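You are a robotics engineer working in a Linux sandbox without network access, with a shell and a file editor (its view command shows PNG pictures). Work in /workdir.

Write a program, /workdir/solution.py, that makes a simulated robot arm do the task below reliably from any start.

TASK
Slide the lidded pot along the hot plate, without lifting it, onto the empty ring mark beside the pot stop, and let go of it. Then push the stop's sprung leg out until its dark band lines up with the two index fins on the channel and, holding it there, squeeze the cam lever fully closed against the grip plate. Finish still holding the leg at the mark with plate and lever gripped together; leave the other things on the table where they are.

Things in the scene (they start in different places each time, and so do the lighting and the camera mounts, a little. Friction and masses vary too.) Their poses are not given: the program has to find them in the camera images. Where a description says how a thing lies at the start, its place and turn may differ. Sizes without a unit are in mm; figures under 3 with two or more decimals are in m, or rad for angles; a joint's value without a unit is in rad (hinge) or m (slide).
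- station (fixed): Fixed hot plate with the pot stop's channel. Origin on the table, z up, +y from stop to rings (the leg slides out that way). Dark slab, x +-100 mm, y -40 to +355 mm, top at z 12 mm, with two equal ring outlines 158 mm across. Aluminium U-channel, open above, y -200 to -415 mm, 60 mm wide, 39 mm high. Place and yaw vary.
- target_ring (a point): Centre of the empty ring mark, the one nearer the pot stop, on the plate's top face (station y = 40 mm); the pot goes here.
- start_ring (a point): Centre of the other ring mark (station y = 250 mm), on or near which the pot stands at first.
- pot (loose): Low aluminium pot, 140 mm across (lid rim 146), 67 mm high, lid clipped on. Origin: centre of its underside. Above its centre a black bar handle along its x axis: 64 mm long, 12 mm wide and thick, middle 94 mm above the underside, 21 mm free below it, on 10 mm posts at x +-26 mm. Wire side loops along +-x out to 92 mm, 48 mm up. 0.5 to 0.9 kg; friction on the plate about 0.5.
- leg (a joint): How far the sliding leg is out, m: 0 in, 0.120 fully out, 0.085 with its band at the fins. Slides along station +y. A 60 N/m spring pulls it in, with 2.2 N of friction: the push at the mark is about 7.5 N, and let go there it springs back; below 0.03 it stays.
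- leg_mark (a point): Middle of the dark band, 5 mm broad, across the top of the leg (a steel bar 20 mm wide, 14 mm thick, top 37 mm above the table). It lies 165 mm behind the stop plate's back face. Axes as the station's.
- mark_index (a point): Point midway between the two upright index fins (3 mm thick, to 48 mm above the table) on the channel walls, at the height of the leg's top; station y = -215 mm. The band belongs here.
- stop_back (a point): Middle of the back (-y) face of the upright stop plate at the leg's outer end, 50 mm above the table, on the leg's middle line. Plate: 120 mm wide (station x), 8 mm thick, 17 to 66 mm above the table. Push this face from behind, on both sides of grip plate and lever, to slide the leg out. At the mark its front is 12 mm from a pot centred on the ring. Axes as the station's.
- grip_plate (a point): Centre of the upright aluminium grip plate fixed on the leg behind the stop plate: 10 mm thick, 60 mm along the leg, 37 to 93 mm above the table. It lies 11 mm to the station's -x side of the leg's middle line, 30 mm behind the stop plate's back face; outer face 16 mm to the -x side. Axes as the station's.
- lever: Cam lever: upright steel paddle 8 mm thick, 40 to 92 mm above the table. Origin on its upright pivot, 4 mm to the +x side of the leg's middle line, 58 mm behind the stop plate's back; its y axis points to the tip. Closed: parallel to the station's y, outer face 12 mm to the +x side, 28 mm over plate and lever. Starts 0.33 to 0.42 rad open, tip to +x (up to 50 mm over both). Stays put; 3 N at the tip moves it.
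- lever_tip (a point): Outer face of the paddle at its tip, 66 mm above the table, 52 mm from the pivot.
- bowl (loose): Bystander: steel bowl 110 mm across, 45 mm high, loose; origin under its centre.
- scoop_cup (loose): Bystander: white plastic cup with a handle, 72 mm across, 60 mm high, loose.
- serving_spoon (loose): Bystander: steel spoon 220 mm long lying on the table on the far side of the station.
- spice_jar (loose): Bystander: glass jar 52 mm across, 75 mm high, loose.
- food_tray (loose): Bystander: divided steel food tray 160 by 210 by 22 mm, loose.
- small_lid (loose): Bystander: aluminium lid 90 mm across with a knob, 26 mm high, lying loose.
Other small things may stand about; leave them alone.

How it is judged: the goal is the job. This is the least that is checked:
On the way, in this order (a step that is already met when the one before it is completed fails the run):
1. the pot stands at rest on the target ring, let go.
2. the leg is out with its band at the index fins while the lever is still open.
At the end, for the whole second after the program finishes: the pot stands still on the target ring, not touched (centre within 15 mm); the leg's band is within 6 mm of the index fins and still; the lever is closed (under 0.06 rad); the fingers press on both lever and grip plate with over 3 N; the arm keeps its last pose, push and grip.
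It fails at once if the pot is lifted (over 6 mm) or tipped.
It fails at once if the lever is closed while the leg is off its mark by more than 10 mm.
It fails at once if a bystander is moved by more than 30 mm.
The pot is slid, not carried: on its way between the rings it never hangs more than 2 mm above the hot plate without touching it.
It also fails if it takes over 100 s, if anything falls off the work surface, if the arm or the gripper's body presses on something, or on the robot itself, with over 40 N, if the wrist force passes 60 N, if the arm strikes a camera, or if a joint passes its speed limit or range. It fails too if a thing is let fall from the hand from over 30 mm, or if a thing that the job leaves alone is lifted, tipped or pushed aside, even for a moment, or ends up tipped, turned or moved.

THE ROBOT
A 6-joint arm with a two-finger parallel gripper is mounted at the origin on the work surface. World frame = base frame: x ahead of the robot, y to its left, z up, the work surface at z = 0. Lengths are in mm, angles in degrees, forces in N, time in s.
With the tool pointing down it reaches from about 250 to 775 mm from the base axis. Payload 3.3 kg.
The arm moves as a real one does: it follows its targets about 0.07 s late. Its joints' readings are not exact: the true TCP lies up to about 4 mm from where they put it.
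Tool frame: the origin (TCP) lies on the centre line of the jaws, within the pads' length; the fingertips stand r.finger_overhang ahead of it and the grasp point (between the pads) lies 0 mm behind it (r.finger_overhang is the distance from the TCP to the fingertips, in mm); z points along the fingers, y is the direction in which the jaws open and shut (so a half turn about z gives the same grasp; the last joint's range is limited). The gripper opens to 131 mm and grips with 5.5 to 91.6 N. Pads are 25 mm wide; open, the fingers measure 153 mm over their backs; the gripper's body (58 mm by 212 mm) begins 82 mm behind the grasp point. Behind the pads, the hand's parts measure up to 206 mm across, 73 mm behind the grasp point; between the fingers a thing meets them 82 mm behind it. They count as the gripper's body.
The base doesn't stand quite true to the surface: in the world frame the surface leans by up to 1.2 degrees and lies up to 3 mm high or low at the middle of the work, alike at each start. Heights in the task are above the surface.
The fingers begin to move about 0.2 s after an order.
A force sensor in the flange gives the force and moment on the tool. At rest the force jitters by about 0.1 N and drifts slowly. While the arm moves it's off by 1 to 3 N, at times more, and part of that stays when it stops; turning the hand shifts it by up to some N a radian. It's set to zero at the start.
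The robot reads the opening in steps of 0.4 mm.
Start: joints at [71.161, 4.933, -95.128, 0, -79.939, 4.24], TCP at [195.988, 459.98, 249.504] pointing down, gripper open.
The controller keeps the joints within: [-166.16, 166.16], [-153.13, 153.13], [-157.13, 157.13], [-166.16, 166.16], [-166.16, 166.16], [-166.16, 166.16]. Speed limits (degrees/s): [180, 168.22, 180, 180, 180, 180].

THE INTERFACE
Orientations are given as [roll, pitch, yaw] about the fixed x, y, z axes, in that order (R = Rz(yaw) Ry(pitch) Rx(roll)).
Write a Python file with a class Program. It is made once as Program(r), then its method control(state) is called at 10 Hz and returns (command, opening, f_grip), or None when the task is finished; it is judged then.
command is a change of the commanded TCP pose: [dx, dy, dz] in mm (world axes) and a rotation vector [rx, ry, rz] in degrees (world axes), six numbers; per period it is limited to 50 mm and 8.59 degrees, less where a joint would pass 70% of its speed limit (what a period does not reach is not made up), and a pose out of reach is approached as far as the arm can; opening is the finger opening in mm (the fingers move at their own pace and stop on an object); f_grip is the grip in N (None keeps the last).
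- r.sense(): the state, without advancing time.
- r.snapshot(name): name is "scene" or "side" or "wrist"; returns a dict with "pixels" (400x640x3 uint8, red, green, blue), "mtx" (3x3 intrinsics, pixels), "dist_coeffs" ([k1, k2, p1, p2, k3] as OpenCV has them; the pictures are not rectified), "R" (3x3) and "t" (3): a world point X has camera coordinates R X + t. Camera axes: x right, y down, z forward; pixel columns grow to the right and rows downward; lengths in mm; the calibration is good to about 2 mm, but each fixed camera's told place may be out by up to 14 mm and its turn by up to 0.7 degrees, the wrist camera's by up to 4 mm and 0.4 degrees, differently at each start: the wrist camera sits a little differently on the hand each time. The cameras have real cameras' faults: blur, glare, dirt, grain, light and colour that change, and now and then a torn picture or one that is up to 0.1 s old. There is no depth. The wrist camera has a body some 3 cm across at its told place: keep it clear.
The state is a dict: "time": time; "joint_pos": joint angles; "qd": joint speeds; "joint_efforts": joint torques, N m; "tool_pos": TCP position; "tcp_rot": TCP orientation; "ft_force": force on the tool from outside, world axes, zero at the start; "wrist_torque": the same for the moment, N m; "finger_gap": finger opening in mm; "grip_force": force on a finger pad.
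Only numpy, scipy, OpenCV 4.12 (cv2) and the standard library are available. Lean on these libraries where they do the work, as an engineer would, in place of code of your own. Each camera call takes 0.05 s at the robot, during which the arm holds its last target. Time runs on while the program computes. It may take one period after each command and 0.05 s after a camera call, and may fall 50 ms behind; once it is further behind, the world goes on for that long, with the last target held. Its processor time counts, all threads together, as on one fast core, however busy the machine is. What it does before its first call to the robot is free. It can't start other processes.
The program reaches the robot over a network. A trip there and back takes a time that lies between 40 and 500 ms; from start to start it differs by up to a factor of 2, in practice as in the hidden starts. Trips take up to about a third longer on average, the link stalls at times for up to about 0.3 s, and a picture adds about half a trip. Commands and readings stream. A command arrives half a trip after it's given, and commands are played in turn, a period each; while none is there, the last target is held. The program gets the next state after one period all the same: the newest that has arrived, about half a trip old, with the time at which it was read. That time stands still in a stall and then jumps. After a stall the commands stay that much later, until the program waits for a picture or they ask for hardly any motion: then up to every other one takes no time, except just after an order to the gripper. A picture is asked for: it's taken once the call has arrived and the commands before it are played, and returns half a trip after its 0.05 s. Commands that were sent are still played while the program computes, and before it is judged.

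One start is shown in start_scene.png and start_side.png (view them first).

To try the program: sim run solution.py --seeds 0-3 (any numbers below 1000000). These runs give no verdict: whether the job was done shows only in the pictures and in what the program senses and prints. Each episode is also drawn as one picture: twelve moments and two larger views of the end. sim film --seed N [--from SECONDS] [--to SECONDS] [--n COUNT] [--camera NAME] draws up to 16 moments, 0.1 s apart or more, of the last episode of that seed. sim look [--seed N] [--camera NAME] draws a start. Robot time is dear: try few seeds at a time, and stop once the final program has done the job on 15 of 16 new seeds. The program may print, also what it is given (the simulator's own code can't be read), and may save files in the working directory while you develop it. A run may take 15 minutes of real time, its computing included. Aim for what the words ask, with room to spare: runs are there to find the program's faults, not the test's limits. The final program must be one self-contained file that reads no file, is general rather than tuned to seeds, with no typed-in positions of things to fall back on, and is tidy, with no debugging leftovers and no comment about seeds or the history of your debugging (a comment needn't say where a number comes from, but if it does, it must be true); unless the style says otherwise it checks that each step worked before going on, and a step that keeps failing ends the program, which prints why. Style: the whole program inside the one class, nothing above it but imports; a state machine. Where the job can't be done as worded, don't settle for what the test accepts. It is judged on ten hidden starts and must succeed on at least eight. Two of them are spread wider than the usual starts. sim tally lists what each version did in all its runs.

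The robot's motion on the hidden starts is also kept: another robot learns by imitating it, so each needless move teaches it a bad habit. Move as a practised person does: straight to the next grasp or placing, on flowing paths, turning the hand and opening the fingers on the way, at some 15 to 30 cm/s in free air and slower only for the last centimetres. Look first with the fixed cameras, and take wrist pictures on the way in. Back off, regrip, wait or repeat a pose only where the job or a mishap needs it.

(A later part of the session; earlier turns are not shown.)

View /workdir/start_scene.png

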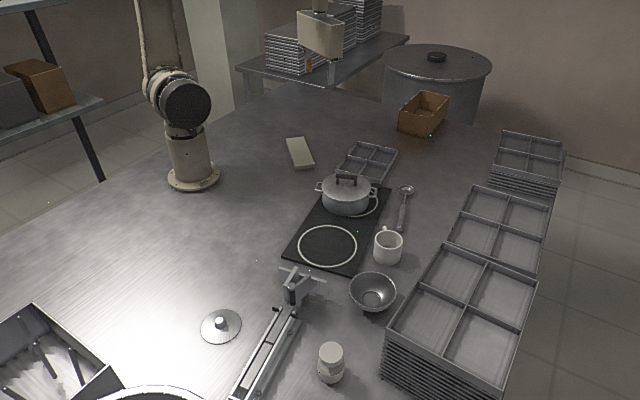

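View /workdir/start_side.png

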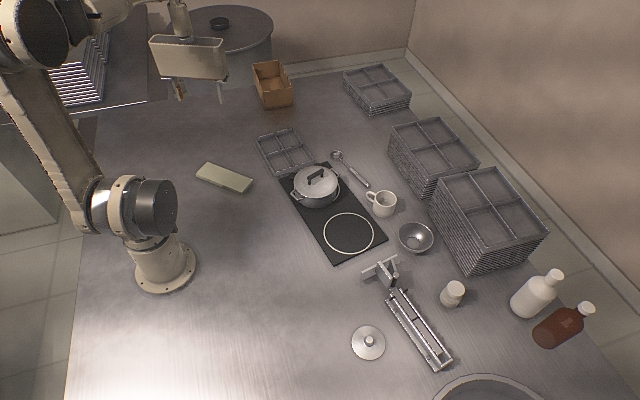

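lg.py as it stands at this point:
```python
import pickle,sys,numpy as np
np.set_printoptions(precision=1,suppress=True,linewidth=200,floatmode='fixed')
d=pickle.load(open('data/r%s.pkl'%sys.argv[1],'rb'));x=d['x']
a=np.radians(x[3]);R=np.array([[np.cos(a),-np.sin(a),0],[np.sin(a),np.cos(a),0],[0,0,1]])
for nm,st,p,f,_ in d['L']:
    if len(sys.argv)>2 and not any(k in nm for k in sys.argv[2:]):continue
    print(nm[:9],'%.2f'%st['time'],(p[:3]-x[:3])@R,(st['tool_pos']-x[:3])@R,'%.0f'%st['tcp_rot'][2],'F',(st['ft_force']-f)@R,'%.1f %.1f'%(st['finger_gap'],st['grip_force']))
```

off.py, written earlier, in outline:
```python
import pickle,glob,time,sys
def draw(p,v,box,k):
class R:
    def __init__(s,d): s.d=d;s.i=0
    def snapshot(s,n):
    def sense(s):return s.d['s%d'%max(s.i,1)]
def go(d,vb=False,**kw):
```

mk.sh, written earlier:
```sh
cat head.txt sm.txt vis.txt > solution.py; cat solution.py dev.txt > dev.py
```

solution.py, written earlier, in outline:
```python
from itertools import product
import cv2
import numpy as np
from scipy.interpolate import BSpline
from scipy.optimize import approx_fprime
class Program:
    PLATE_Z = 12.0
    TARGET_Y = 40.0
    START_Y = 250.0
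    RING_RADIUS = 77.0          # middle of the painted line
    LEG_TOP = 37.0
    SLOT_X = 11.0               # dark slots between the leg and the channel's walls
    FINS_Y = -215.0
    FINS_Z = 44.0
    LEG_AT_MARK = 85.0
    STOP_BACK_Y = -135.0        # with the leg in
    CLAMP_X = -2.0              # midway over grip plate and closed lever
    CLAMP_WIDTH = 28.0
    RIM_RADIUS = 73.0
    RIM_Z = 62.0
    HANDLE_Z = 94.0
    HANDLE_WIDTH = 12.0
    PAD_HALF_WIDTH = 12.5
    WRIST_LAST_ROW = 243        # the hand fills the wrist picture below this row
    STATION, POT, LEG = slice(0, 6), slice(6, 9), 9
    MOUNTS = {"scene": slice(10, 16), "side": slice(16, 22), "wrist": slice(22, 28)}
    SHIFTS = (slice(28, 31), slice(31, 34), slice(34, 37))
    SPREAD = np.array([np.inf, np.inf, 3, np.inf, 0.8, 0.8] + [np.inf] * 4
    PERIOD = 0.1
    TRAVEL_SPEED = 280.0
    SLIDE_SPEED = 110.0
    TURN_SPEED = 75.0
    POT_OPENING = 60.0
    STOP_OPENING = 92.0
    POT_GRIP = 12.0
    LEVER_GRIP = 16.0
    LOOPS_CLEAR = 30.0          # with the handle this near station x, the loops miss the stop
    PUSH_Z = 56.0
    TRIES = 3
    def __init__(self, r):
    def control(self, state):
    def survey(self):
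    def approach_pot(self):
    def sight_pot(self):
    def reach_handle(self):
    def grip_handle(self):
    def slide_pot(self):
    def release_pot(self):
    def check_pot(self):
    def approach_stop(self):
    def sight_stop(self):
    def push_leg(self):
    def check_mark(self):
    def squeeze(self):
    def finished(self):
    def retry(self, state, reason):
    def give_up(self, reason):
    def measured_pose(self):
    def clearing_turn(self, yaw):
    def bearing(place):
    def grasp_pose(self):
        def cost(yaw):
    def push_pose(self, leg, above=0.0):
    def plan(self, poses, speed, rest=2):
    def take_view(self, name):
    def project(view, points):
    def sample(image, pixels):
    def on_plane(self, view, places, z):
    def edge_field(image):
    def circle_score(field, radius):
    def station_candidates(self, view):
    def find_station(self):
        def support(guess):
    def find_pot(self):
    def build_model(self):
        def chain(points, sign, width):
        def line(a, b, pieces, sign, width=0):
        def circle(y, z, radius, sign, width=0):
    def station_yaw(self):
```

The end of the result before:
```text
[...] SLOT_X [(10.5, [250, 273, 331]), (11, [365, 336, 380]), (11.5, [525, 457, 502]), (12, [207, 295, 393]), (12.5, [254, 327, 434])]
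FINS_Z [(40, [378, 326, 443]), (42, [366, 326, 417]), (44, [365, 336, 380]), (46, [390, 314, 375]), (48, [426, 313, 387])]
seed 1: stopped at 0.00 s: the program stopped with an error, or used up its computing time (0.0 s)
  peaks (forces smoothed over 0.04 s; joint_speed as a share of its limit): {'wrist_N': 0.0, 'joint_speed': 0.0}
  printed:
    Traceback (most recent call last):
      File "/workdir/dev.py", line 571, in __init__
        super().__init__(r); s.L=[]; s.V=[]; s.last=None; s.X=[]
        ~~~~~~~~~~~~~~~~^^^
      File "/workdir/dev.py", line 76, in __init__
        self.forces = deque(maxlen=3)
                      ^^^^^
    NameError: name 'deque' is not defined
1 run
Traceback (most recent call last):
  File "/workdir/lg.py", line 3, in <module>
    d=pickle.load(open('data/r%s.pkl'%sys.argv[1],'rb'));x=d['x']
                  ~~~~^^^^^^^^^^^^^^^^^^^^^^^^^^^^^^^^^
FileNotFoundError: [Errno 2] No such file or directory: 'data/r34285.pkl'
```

```bash
cd /workdir; sed -i '1i from collections import Counter, deque' head.txt; sh mk.sh; sim run dev.py --seeds 1; python3 lg.py 34285
```

```text
seed 1: ran (24.52 s, 0.42 s of it while the program computed)
  peaks (forces smoothed over 0.04 s; joint_speed as a share of its limit): {'wrist_N': 26.21, 'joint_speed': 0.34}
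  printed:
    0.0 survey [531.28 -39.82  -0.33  12.87  -0.11  -0.28  -3.5  239.61 -95.15  16.45] [0. 0. 0.] [('slab', 57), ('channel', 22), ('pot', 37), ('leg', 3)]
    3.5 sight_pot [529.3  -43.94  -0.4   12.92  -0.37  -0.56  -3.24 241.92 -94.09  16.15] [-0.32  0.3  -0.07] [('slab', 18), ('pot', 11)]
    10.2 check_pot [539.24 -33.9   -0.45  13.02   0.13  -1.19   6.44  36.23  26.38  16.21] [-7.96  3.75  0.87] [('slab', 40), ('pot', 16)]
    13.3 sight_stop [542.96 -34.73  -0.42  13.23  -0.01  -1.16   5.79  35.87  26.17  16.19] [-9.13  5.16  1.2 ] [('channel', 12), ('leg', 0)]
    17.6 check_mark [543.21 -35.85  -0.17  13.17  -0.06  -1.15   5.73  35.87  26.12  85.54] [-10.01   4.6    0.9 ] [('channel', 4), ('leg', 3)]
    END 21.4 gap 44.165 grip 16.491017373118666 F [-10.53  -4.77   4.54]
    id 34285
seed 1 drawn, picture: /workdir/pics/film_11_1.png
1 run
approach_ 0.00 [-224.8  560.9  249.2] [-225.3  561.7  249.2] 67 F [0.0 0.0 0.0] 131.0 0.0
approach_ 1.27 [-222.4  557.3  249.2] [-225.3  561.7  249.2] 67 F [-0.1 -0.1  0.3] 131.0 0.0
approach_ 1.33 [-216.9  548.8  249.2] [-225.3  561.7  249.2] 67 F [-0.0  0.1  0.0] 131.0 0.0
approach_ 1.42 [-207.7  534.7  249.0] [-225.3  561.7  249.2] 67 F [ 0.0  0.1 -0.0] 131.0 0.0
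approach_ 1.57 [-195.5  515.8  248.4] [-225.3  561.7  249.2] 67 F [-0.0  0.0 -0.1] 131.0 0.0
approach_ 1.64 [-181.4  494.1  247.3] [-225.3  561.7  249.3] 67 F [-0.6  0.9 -0.4] 131.0 0.0
approach_ 1.77 [-166.7  471.7  245.7] [-222.4  558.4  250.3] 68 F [-0.8  1.7  0.1] 120.1 0.0
approach_ 1.86 [-152.1  449.2  243.5] [-217.7  550.6  250.1] 68 F [-0.7  1.8  1.3] 100.0 0.0
approach_ 1.96 [-137.5  426.8  240.6] [-209.6  537.4  249.8] 70 F [-0.3  1.7 -0.1] 77.0 0.0
approach_ 2.04 [-123.0  404.5  237.0] [-200.2  522.4  249.4] 71 F [-0.7  1.7  0.2] 63.1 0.0
approach_ 2.14 [-108.6  382.3  232.5] [-186.6  501.5  248.7] 73 F [ 0.7  2.5 -0.4] 60.2 0.0
approach_ 2.23 [-94.2 360.2 227.0] [-174.5  482.9  247.7] 75 F [ 2.7  1.6 -0.0] 60.2 0.0
approach_ 2.36 [-80.0 338.4 220.4] [-154.9  452.8  245.1] 77 F [1.0 1.1 0.6] 59.9 0.0
approach_ 2.44 [-66.0 316.9 212.3] [-142.7  434.2  242.9] 79 F [0.8 1.1 0.1] 59.9 0.0
approach_ 2.53 [-52.4 295.9 202.6] [-129.4  413.7  240.0] 81 F [1.3 2.2 0.1] 59.9 0.0
approach_ 2.66 [-39.6 276.3 191.4] [-111.1  386.0  236.9] 84 F [1.7 1.2 1.3] 59.9 0.0
approach_ 2.77 [-29.1 260.1 179.9] [-95.8 362.8 232.1] 86 F [1.2 1.7 1.0] 59.9 0.0
approach_ 2.85 [-21.7 248.6 170.1] [-84.7 345.8 227.0] 88 F [2.3 1.6 0.7] 59.9 0.0
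approach_ 2.92 [-17.4 242.1 163.7] [-75.7 331.3 221.7] 89 F [ 1.5  1.5 -0.0] 59.9 0.0
approach_ 3.00 [-15.6 239.4 160.8] [-65.0 313.1 213.7] 91 F [1.4 1.8 0.2] 59.9 0.0
approach_ 3.16 [-15.2 238.8 160.1] [-45.4 280.5 195.8] 94 F [3.3 0.6 0.0] 59.9 0.0
approach_ 3.27 [-15.2 238.8 160.1] [-33.4 262.1 183.3] 95 F [ 3.0  1.8 -0.4] 59.9 0.0
approach_ 3.35 [-15.2 238.8 160.1] [-26.7 251.4 174.5] 96 F [ 2.4  1.1 -0.7] 59.9 0.0
reach_han 3.47 [-15.3 238.8 159.6] [-20.9 242.3 165.5] 97 F [ 3.2  1.7 -0.3] 59.9 0.0
reach_han 4.19 [-15.5 238.7 157.3] [-15.2 239.2 160.6] 98 F [ 2.6  2.9 -0.4] 59.9 0.0
reach_han 4.30 [-16.0 238.6 152.0] [-15.2 239.2 160.6] 98 F [ 2.5  3.0 -0.3] 59.9 0.0
reach_han 4.38 [-16.8 238.5 143.2] [-15.2 239.2 160.5] 98 F [ 2.7  3.0 -0.4] 59.9 0.0
reach_han 4.50 [-17.5 238.3 131.9] [-15.1 239.1 160.5] 98 F [ 2.7  2.8 -0.0] 59.9 0.0
reach_han 4.58 [-18.1 238.2 120.6] [-14.6 239.1 160.3] 98 F [2.5 2.6 0.1] 59.9 0.0
reach_han 4.67 [-18.3 238.1 111.8] [-13.3 239.4 159.6] 98 F [2.6 2.3 0.6] 53.7 0.0
reach_han 4.78 [-18.4 238.1 106.5] [-13.0 239.4 154.6] 98 F [3.2 2.3 0.9] 38.3 0.0
reach_han 4.89 [-18.4 238.1 104.2] [-15.2 238.9 143.6] 98 F [2.9 2.3 0.6] 36.1 0.0
reach_han 5.00 [-18.4 238.1 103.7] [-17.1 238.5 130.3] 99 F [2.1 2.1 0.6] 36.1 0.0
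grip_hand 5.08 [-18.4 238.1 103.7] [-18.3 238.2 120.9] 99 F [0.0 0.0 0.0] 36.1 0.0
grip_hand 5.19 [-18.4 238.1 103.7] [-18.4 238.2 112.4] 99 F [0.0 0.0 0.0] 36.1 0.0
grip_hand 5.28 [-18.4 238.1 103.7] [-18.5 238.2 107.6] 99 F [0.0 0.0 0.0] 36.1 0.0
grip_hand 5.38 [-18.4 238.1 103.7] [-18.4 238.2 105.1] 99 F [0.0 0.0 0.0] 36.1 0.0
grip_hand 5.48 [-18.4 238.1 103.7] [-18.1 238.2 104.4] 99 F [0.0 0.0 0.0] 36.1 0.0
grip_hand 5.58 [-18.4 238.1 103.7] [-18.1 238.3 104.3] 99 F [0.0 0.0 0.0] 36.1 0.0
grip_hand 5.69 [-18.4 238.1 103.7] [-18.1 238.2 104.3] 99 F [0.0 0.0 0.0] 33.2 0.0
grip_hand 5.78 [-18.4 238.1 103.7] [-18.1 238.2 104.3] 99 F [0.0 0.0 0.0] 16.1 0.0
grip_hand 5.89 [-18.4 238.1 103.7] [-17.8 238.3 104.2] 99 F [ 0.8 -0.3  2.6] 12.0 12.0
grip_hand 5.98 [-18.4 238.1 103.7] [-17.8 238.3 104.2] 99 F [ 0.8 -0.4  2.6] 12.0 12.0
grip_hand 6.09 [-18.4 238.1 103.7] [-17.8 238.3 104.2] 99 F [ 0.9 -0.3  2.4] 12.0 12.0
grip_hand 6.16 [-18.4 238.1 103.7] [-17.8 238.3 104.2] 99 F [ 1.1 -0.5  2.5] 12.0 12.0
grip_hand 6.28 [-18.4 238.1 103.7] [-17.8 238.3 104.2] 99 F [ 0.9 -0.4  2.4] 12.0 12.0
grip_hand 6.38 [-18.4 238.1 103.7] [-17.8 238.3 104.2] 99 F [ 0.8 -0.3  2.5] 12.0 12.0
grip_hand 6.48 [-18.4 238.1 103.7] [-17.8 238.3 104.2] 99 F [ 1.0 -0.4  2.6] 12.0 12.0
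grip_hand 6.58 [-18.4 238.1 103.7] [-17.8 238.3 104.2] 99 F [ 0.7 -0.3  2.7] 12.0 12.0
slide_pot 6.69 [-18.4 237.7 103.7] [-17.8 238.3 104.2] 99 F [ 0.9 -0.3  2.8] 12.0 12.0
slide_pot 6.78 [-18.4 236.0 103.7] [-17.8 238.3 104.2] 99 F [ 0.9 -0.5  2.6] 12.0 12.0
slide_pot 6.89 [-18.4 232.0 103.7] [-17.8 238.3 104.2] 99 F [ 0.8 -0.5  2.7] 12.0 12.0
slide_pot 6.99 [-18.3 225.4 103.8] [-17.8 238.3 104.2] 99 F [ 0.9 -0.3  2.5] 12.0 12.0
slide_pot 7.09 [-18.2 216.5 103.8] [-17.8 238.3 104.2] 99 F [ 1.0 -0.4  2.6] 12.0 12.0
slide_pot 7.17 [-18.1 206.2 103.9] [-17.8 238.3 104.2] 99 F [ 1.0 -0.4  2.6] 12.0 12.0
slide_pot 7.28 [-17.9 195.6 104.0] [-17.8 238.1 104.2] 99 F [0.1 2.3 3.0] 12.0 12.0
slide_pot 7.36 [-17.8 185.0 104.3] [-17.8 236.6 104.2] 98 F [-1.4  4.6 11.3] 12.0 12.0
slide_pot 7.50 [-17.7 174.3 104.5] [-16.9 230.1 104.2] 96 F [-1.2  7.6 24.3] 12.0 12.0
slide_pot 7.59 [-17.6 163.7 104.8] [-16.5 223.1 104.3] 94 F [-0.3  7.0 22.3] 12.0 12.0
slide_pot 7.67 [-17.4 153.1 105.1] [-16.4 215.1 104.3] 92 F [-0.4  5.9 22.4] 12.0 12.0
slide_pot 7.73 [-17.3 142.5 105.4] [-16.4 209.0 104.4] 90 F [-0.9  6.2 22.9] 12.0 12.0
slide_pot 7.88 [-17.2 131.8 105.7] [-16.4 193.8 104.4] 86 F [-0.8  5.9 20.8] 12.0 12.0
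slide_pot 7.99 [-17.1 121.2 106.0] [-16.2 181.3 104.5] 83 F [-1.3  5.4 20.6] 12.0 12.0
slide_pot 8.07 [-16.9 110.6 106.3] [-16.2 172.4 104.6] 80 F [-1.9  5.8 19.0] 12.0 12.0
slide_pot 8.18 [-16.8 100.0 106.6] [-16.0 160.8 104.7] 77 F [-1.3  4.4 18.3] 12.0 12.0
slide_pot 8.30 [-16.7  89.3 106.9] [-16.5 148.4 104.7] 74 F [-2.1  5.7 23.8] 12.0 12.0
slide_pot 8.37 [-16.6  78.7 107.2] [-16.8 141.3 104.7] 72 F [-2.1  5.2 24.7] 12.0 12.0
slide_pot 8.48 [-16.4  68.1 107.5] [-17.7 128.9 104.8] 68 F [-1.5  4.4 19.5] 12.0 12.0
slide_pot 8.57 [-16.3  57.8 107.7] [-18.5 119.0 104.9] 66 F [-2.0  1.7  8.1] 12.0 12.0
slide_pot 8.68 [-16.2  48.9 107.8] [-19.4 107.4 105.0] 62 F [-3.0  1.0  5.0] 12.0 12.0
slide_pot 8.79 [-16.1  42.3 107.8] [-19.5  95.9 105.0] 59 F [-3.3  0.7  4.2] 12.0 12.0
slide_pot 8.90 [-16.1  38.3 107.9] [-19.5  84.4 105.1] 56 F [-4.4 -0.2  2.2] 12.0 12.0
slide_pot 8.99 [-16.1  36.6 107.8] [-19.6  74.7 105.2] 53 F [-4.0 -0.2  1.3] 12.0 12.0
slide_pot 9.08 [-16.1  36.2 107.8] [-19.6  65.1 105.2] 51 F [-4.1 -1.5 -1.2] 12.0 12.0
slide_pot 9.19 [-16.1  36.2 107.6] [-19.1  54.3 105.5] 48 F [-4.5 -1.8 -4.2] 12.0 12.0
slide_pot 9.28 [-16.1  36.2 107.4] [-18.2  46.6 106.1] 46 F [-4.6 -2.1 -7.0] 12.0 12.0
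slide_pot 9.37 [-16.1  36.2 107.2] [-17.7  41.5 106.6] 44 F [-5.1 -3.5 -7.9] 12.0 12.0
slide_pot 9.50 [-16.1  36.2 107.0] [-16.9  37.3 107.3] 43 F [-5.0 -2.9 -8.0] 12.0 12.0
slide_pot 9.59 [-16.1  36.2 106.8] [-16.5  36.6 107.7] 43 F [-5.0 -2.2 -7.6] 12.0 12.0
release_p 9.70 [-16.1  36.2 106.8] [-16.3  36.5 107.8] 43 F [-5.1 -2.2 -7.6] 12.0 12.0
release_p 9.80 [-16.1  36.2 106.8] [-16.3  36.5 107.8] 43 F [-5.3 -2.2 -7.6] 12.0 12.0
release_p 9.90 [-16.1  36.2 106.8] [-16.3  36.5 107.8] 43 F [-5.2 -2.2 -7.6] 12.0 12.0
release_p 9.99 [-16.1  36.2 106.8] [-16.4  36.5 107.6] 43 F [-5.5 -2.3 -8.0] 12.0 12.0
release_p 10.07 [-16.1  36.2 106.8] [-16.5  36.5 107.4] 43 F [-5.0 -2.5 -7.8] 12.0 12.0
approach_ 10.20 [-16.1  36.2 107.8] [-16.5  36.5 107.2] 43 F [-4.9 -2.7 -7.6] 12.0 12.0
approach_ 10.92 [-16.0  35.6 112.0] [-15.4  36.3 107.7] 43 F [-4.9 -2.4 -0.5] 92.0 0.0
approach_ 11.03 [-15.9  32.1 120.4] [-15.3  36.3 107.6] 43 F [-4.7 -2.4 -0.4] 92.0 0.0
approach_ 11.12 [-15.6  25.6 127.8] [-15.3  36.3 107.7] 43 F [-4.9 -2.5 -0.5] 92.0 0.0
approach_ 11.21 [-15.2  16.8 133.9] [-15.3  36.3 107.7] 43 F [-4.9 -2.5 -0.3] 92.0 0.0
approach_ 11.28 [-14.8   6.7 138.8] [-15.3  36.3 107.7] 43 F [-5.0 -2.4 -0.5] 92.0 0.0
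approach_ 11.40 [-14.3  -3.8 142.4] [-15.6  36.0 107.7] 43 F [-4.5 -2.6 -1.1] 92.0 0.0
approach_ 11.51 [-13.9 -14.3 145.2] [-17.7  34.4 112.6] 41 F [-5.6 -2.7 -2.3] 92.0 0.0
approach_ 11.58 [-13.4 -24.7 147.2] [-16.7  30.8 119.8] 39 F [-5.8 -1.7 -0.5] 92.0 0.0
approach_ 11.68 [-12.9 -35.2 148.7] [-15.4  23.6 128.1] 34 F [-7.1 -2.7 -0.6] 92.0 0.0
approach_ 11.82 [-12.5 -45.7 149.8] [-14.6  10.2 136.9] 25 F [-7.1 -1.7 -0.3] 92.0 0.0
approach_ 11.93 [-12.0 -56.2 150.3] [-13.6  -0.4 142.8] 18 F [-7.7 -2.1  0.5] 92.0 0.0
approach_ 12.03 [-11.6 -66.6 150.5] [-13.0 -11.0 146.5] 11 F [-7.9 -2.0 -0.1] 92.0 0.0
approach_ 12.11 [-11.1 -77.1 150.2] [-12.7 -19.8 148.4] 5 F [-8.9 -0.7 -1.6] 92.0 0.0
approach_ 12.21 [-10.7 -87.6 149.5] [-12.4 -29.5 149.9] -2 F [-9.5 -0.0  0.4] 92.0 0.0
approach_ 12.32 [-10.2 -98.1 148.2] [-11.9 -40.7 151.2] -10 F [-10.4  -0.3  -1.3] 92.0 0.0
approach_ 12.42 [  -9.7 -108.5  146.3] [-11.5 -51.2 152.1] -17 F [-11.4   0.7   0.6] 92.0 0.0
approach_ 12.53 [  -9.3 -118.6  143.5] [-10.9 -63.4 152.5] -25 F [-11.5   1.6   0.0] 92.0 0.0
approach_ 12.60 [  -8.9 -127.4  139.9] [-10.6 -70.4 152.4] -30 F [-11.6   2.7   0.1] 92.0 0.0
approach_ 12.73 [  -8.6 -134.0  135.7] [-10.0 -84.4 151.8] -39 F [-12.0   2.9   0.7] 92.0 0.0
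approach_ 12.80 [  -8.5 -137.9  131.0] [ -9.7 -91.4 151.1] -44 F [-11.5   3.7  -0.3] 92.0 0.0
approach_ 12.93 [  -8.4 -139.1  127.0] [  -9.1 -104.5  149.2] -53 F [-10.9   4.9   0.6] 92.0 0.0
approach_ 13.03 [  -8.4 -139.2  126.0] [  -9.0 -115.5  146.6] -61 F [-11.7   5.6   0.5] 92.0 0.0
approach_ 13.12 [  -8.4 -139.2  126.0] [  -9.4 -123.0  143.9] -66 F [-11.2   6.8   0.1] 92.0 0.0
approach_ 13.22 [  -8.4 -139.2  126.0] [ -10.1 -130.3  139.9] -71 F [-10.4   6.2   0.5] 92.0 0.0
push_leg 13.32 [  -8.3 -139.2  125.5] [  -9.8 -136.0  134.9] -75 F [ 0.5 -0.3  0.0] 92.0 0.0
push_leg 14.12 [  -8.0 -139.3  123.3] [  -7.8 -139.5  127.1] -77 F [-0.0  0.0  0.0] 92.0 0.0
push_leg 14.22 [  -7.2 -139.5  118.1] [  -7.8 -139.5  127.0] -77 F [0.0 0.2 0.1] 92.0 0.0
push_leg 14.33 [  -6.2 -139.9  109.4] [  -7.9 -139.5  126.9] -77 F [-0.1 -0.2  0.2] 92.0 0.0
push_leg 14.43 [  -5.0 -140.3   97.8] [  -8.2 -139.3  126.6] -77 F [-0.0  0.0  0.1] 92.0 0.0
push_leg 14.53 [  -4.1 -140.6   84.8] [  -8.0 -139.4  125.7] -77 F [-0.3  0.2  0.3] 92.0 0.0
push_leg 14.61 [  -3.5 -140.7   73.1] [  -7.7 -139.6  124.0] -77 F [0.0 0.2 0.9] 92.0 0.0
push_leg 14.69 [  -3.1 -140.8   64.4] [  -7.1 -139.9  120.2] -77 F [-0.1 -0.3  1.1] 92.0 0.0
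push_leg 14.81 [  -3.0 -140.9   59.1] [  -6.2 -140.4  110.7] -77 F [-0.1 -0.2  0.5] 92.0 0.0
push_leg 14.91 [  -3.0 -140.9   56.9] [  -5.3 -140.8   99.8] -77 F [-0.4 -0.1  1.4] 92.0 0.0
push_leg 14.98 [  -2.9 -140.9   56.4] [  -4.7 -141.1   90.1] -77 F [ 0.1 -1.0  1.0] 92.0 0.0
push_leg 15.12 [  -2.9 -140.9   56.4] [  -4.3 -141.1   72.4] -77 F [-0.5 -0.4  0.3] 92.0 0.0
push_leg 15.22 [  -2.9 -140.9   56.4] [  -3.9 -140.8   64.3] -77 F [-0.3 -0.1 -1.0] 92.0 0.0
push_leg 15.30 [  -2.9 -140.9   56.4] [  -3.6 -140.7   59.7] -77 F [-0.4  0.2 -0.5] 92.0 0.0
push_leg 15.43 [  -2.9 -140.7   56.4] [  -3.0 -140.7   57.1] -77 F [-0.0 -0.4  0.5] 92.0 0.0
push_leg 15.53 [  -2.9 -139.8   56.4] [  -2.7 -140.8   57.1] -77 F [-0.1 -0.3  0.5] 92.0 0.0
push_leg 15.60 [  -2.9 -137.6   56.4] [  -2.6 -140.8   57.1] -77 F [-0.2 -0.6  0.2] 92.0 0.0
push_leg 15.72 [  -2.9 -134.1   56.3] [  -2.6 -140.8   57.1] -77 F [-0.1 -0.4  0.2] 92.0 0.0
push_leg 15.79 [  -3.0 -129.3   56.3] [  -2.6 -140.8   57.1] -77 F [-0.2 -0.5  0.3] 92.0 0.0
push_leg 15.91 [  -3.0 -123.8   56.3] [  -2.6 -140.8   57.1] -77 F [-0.2 -0.1  0.1] 92.0 0.0
push_leg 16.03 [  -3.0 -118.1   56.3] [  -3.0 -140.0   56.5] -77 F [-1.2 -0.6  0.5] 92.0 0.0
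push_leg 16.12 [  -3.0 -112.4   56.2] [  -3.1 -138.6   55.7] -77 F [-0.3 -1.0  0.2] 92.0 0.0
push_leg 16.23 [  -3.0 -106.7   56.2] [  -3.8 -134.9   53.9] -77 F [-0.3 -0.4  0.0] 92.0 0.0
push_leg 16.33 [  -3.0 -101.0   56.2] [  -3.8 -130.5   54.1] -77 F [-0.0 -0.8  0.2] 92.0 0.0
push_leg 16.37 [ -3.0 -95.3  56.2] [  -3.7 -128.9   54.5] -77 F [-0.5 -1.0  0.1] 92.0 0.0
push_leg 16.52 [ -3.0 -89.6  56.1] [  -3.3 -121.3   55.8] -77 F [-0.6 -4.4 -3.8] 92.0 1.9
push_leg 16.63 [ -3.0 -83.9  56.1] [  -3.3 -114.7   56.1] -77 F [-0.0 -4.4 -4.4] 92.0 2.1
push_leg 16.70 [ -3.0 -78.2  56.1] [  -3.2 -110.9   56.2] -77 F [-0.6 -5.1 -4.5] 92.0 2.2
push_leg 16.82 [ -3.0 -72.7  56.0] [  -3.2 -103.7   56.3] -77 F [-0.7 -5.2 -5.6] 92.0 2.4
push_leg 16.92 [ -3.0 -67.9  56.0] [ -3.2 -98.5  56.4] -77 F [-0.4 -6.0 -5.2] 92.0 2.6
push_leg 17.00 [ -3.0 -64.4  56.0] [ -3.2 -93.7  56.4] -77 F [-0.6 -6.0 -5.4] 92.0 2.7
push_leg 17.12 [ -3.0 -62.2  56.0] [ -3.1 -86.6  56.3] -77 F [-0.4 -5.9 -5.8] 92.0 2.9
push_leg 17.23 [ -3.0 -61.3  56.0] [ -3.1 -80.5  56.3] -77 F [ 0.1 -6.8 -6.4] 92.0 3.1
push_leg 17.29 [ -3.0 -61.1  56.0] [ -3.1 -77.3  56.2] -77 F [ 0.1 -7.5 -6.6] 92.0 3.2
push_leg 17.43 [ -3.0 -61.1  56.0] [ -3.1 -69.9  56.2] -77 F [ 0.3 -7.3 -7.0] 92.0 3.4
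push_leg 17.52 [ -3.0 -61.1  56.0] [ -3.1 -66.1  56.2] -77 F [ 0.8 -7.6 -7.3] 92.0 3.5
squeeze 17.63 [ -3.0 -61.1  56.0] [ -3.1 -63.0  56.2] -77 F [ 0.7 -7.2 -7.7] 92.0 3.5
squeeze 18.32 [ -3.0 -61.1  56.0] [ -3.1 -61.1  56.1] -77 F [ 0.7 -6.8 -7.0] 92.0 3.4
squeeze 18.45 [ -3.0 -61.1  56.0] [ -3.1 -61.1  56.2] -77 F [ 0.6 -6.7 -7.0] 92.0 3.4
squeeze 18.55 [ -3.0 -61.1  56.0] [ -3.1 -61.1  56.2] -77 F [ 0.7 -6.8 -7.1] 92.0 3.4
squeeze 18.62 [ -3.0 -61.1  56.0] [ -3.1 -61.1  56.2] -77 F [ 1.0 -6.7 -7.1] 92.0 3.4
squeeze 18.75 [ -3.0 -61.1  56.0] [ -3.1 -61.1  56.2] -77 F [ 0.8 -7.0 -7.0] 92.0 3.4
squeeze 18.84 [ -3.0 -61.1  56.0] [ -2.3 -61.1  56.5] -77 F [ 4.0 -4.6  0.3] 82.5 2.2
squeeze 18.95 [ -3.0 -61.1  56.0] [ -1.9 -61.0  56.9] -77 F [ 4.0 -4.9  0.1] 59.1 2.1
squeeze 19.02 [ -3.0 -61.1  56.0] [ -4.4 -60.8  56.7] -77 F [-21.9  -9.5   9.9] 46.4 15.8
squeeze 19.16 [ -3.0 -61.1  56.0] [ -5.6 -60.7  56.6] -77 F [-10.5  -4.8   4.7] 44.2 16.5
squeeze 19.26 [ -3.0 -61.1  56.0] [ -5.6 -60.7  56.6] -77 F [-10.6  -5.0   4.6] 44.2 16.5
squeeze 19.35 [ -3.0 -61.1  56.0] [ -5.6 -60.7  56.6] -77 F [-10.5  -4.7   4.7] 44.2 16.5
squeeze 19.39 [ -3.0 -61.1  56.0] [ -5.6 -60.7  56.6] -77 F [-10.5  -4.8   4.6] 44.2 16.5
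squeeze 19.56 [ -3.0 -61.1  56.0] [ -5.6 -60.7  56.6] -77 F [-10.6  -4.8   4.7] 44.2 16.5
squeeze 19.66 [ -3.0 -61.1  56.0] [ -5.6 -60.7  56.6] -77 F [-10.6  -4.9   4.8] 44.2 16.5
squeeze 19.73 [ -3.0 -61.1  56.0] [ -5.6 -60.7  56.6] -77 F [-10.6  -4.8   4.7] 44.2 16.5
squeeze 19.86 [ -3.0 -61.1  56.0] [ -5.6 -60.7  56.6] -77 F [-10.5  -4.8   4.8] 44.2 16.5
squeeze 19.95 [ -3.0 -61.1  56.0] [ -5.6 -60.7  56.6] -77 F [-10.6  -4.7   4.8] 44.2 16.5
squeeze 20.04 [ -3.0 -61.1  56.0] [ -5.6 -60.7  56.6] -77 F [-10.7  -4.9   4.9] 44.2 16.5
squeeze 20.12 [ -3.0 -61.1  56.0] [ -5.6 -60.7  56.6] -77 F [-10.7  -4.8   4.7] 44.2 16.5
squeeze 20.24 [ -3.0 -61.1  56.0] [ -5.6 -60.7  56.6] -77 F [-10.6  -4.9   4.6] 44.2 16.5
squeeze 20.35 [ -3.0 -61.1  56.0] [ -5.6 -60.7  56.6] -77 F [-10.5  -4.9   4.7] 44.2 16.5
squeeze 20.45 [ -3.0 -61.1  56.0] [ -5.6 -60.7  56.6] -77 F [-10.5  -4.8   4.6] 44.2 16.5
squeeze 20.56 [ -3.0 -61.1  56.0] [ -5.6 -60.7  56.6] -77 F [-10.8  -5.0   4.5] 44.2 16.5
squeeze 20.66 [ -3.0 -61.1  56.0] [ -5.6 -60.7  56.6] -77 F [-10.6  -5.0   4.7] 44.2 16.5
squeeze 20.73 [ -3.0 -61.1  56.0] [ -5.6 -60.7  56.6] -77 F [-10.7  -4.9   4.7] 44.2 16.5
squeeze 20.84 [ -3.0 -61.1  56.0] [ -5.6 -60.7  56.6] -77 F [-10.6  -4.9   4.8] 44.2 16.5
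squeeze 20.96 [ -3.0 -61.1  56.0] [ -5.6 -60.7  56.6] -77 F [-10.6  -4.8   4.6] 44.2 16.5
squeeze 21.05 [ -3.0 -61.1  56.0] [ -5.6 -60.7  56.6] -77 F [-10.6  -4.9   4.7] 44.2 16.5
squeeze 21.14 [ -3.0 -61.1  56.0] [ -5.6 -60.7  56.6] -77 F [-10.6  -5.0   4.7] 44.2 16.5
squeeze 21.20 [ -3.0 -61.1  56.0] [ -5.6 -60.7  56.6] -77 F [-10.5  -4.8   4.8] 44.2 16.5
finished 21.36 [ -3.0 -61.1  56.0] [ -5.6 -60.7  56.6] -77 F [-10.5  -4.8   4.5] 44.2 16.5
```

View /workdir/pics/film_11_1.png

```bash
cd /workdir; cat > sh.py <<'E'
import pickle,sys,cv2,numpy as np
from solution import Program
from off import draw
d=pickle.load(open('data/r%s.pkl'%sys.argv[1],'rb'));p=Program(None);p.x=d['x']
W=[draw(p,v,(100,0,480,270),2) for v in d['V'] if v['name']=='wrist']
if len(W)%2:W.append(W[0]*0)
cv2.imwrite('pics/a.png',np.vstack([np.hstack(W[i:i+2]) for i in range(0,len(W),2)]))
E
python3 sh.py 34285
```

View /workdir/pics/a.png

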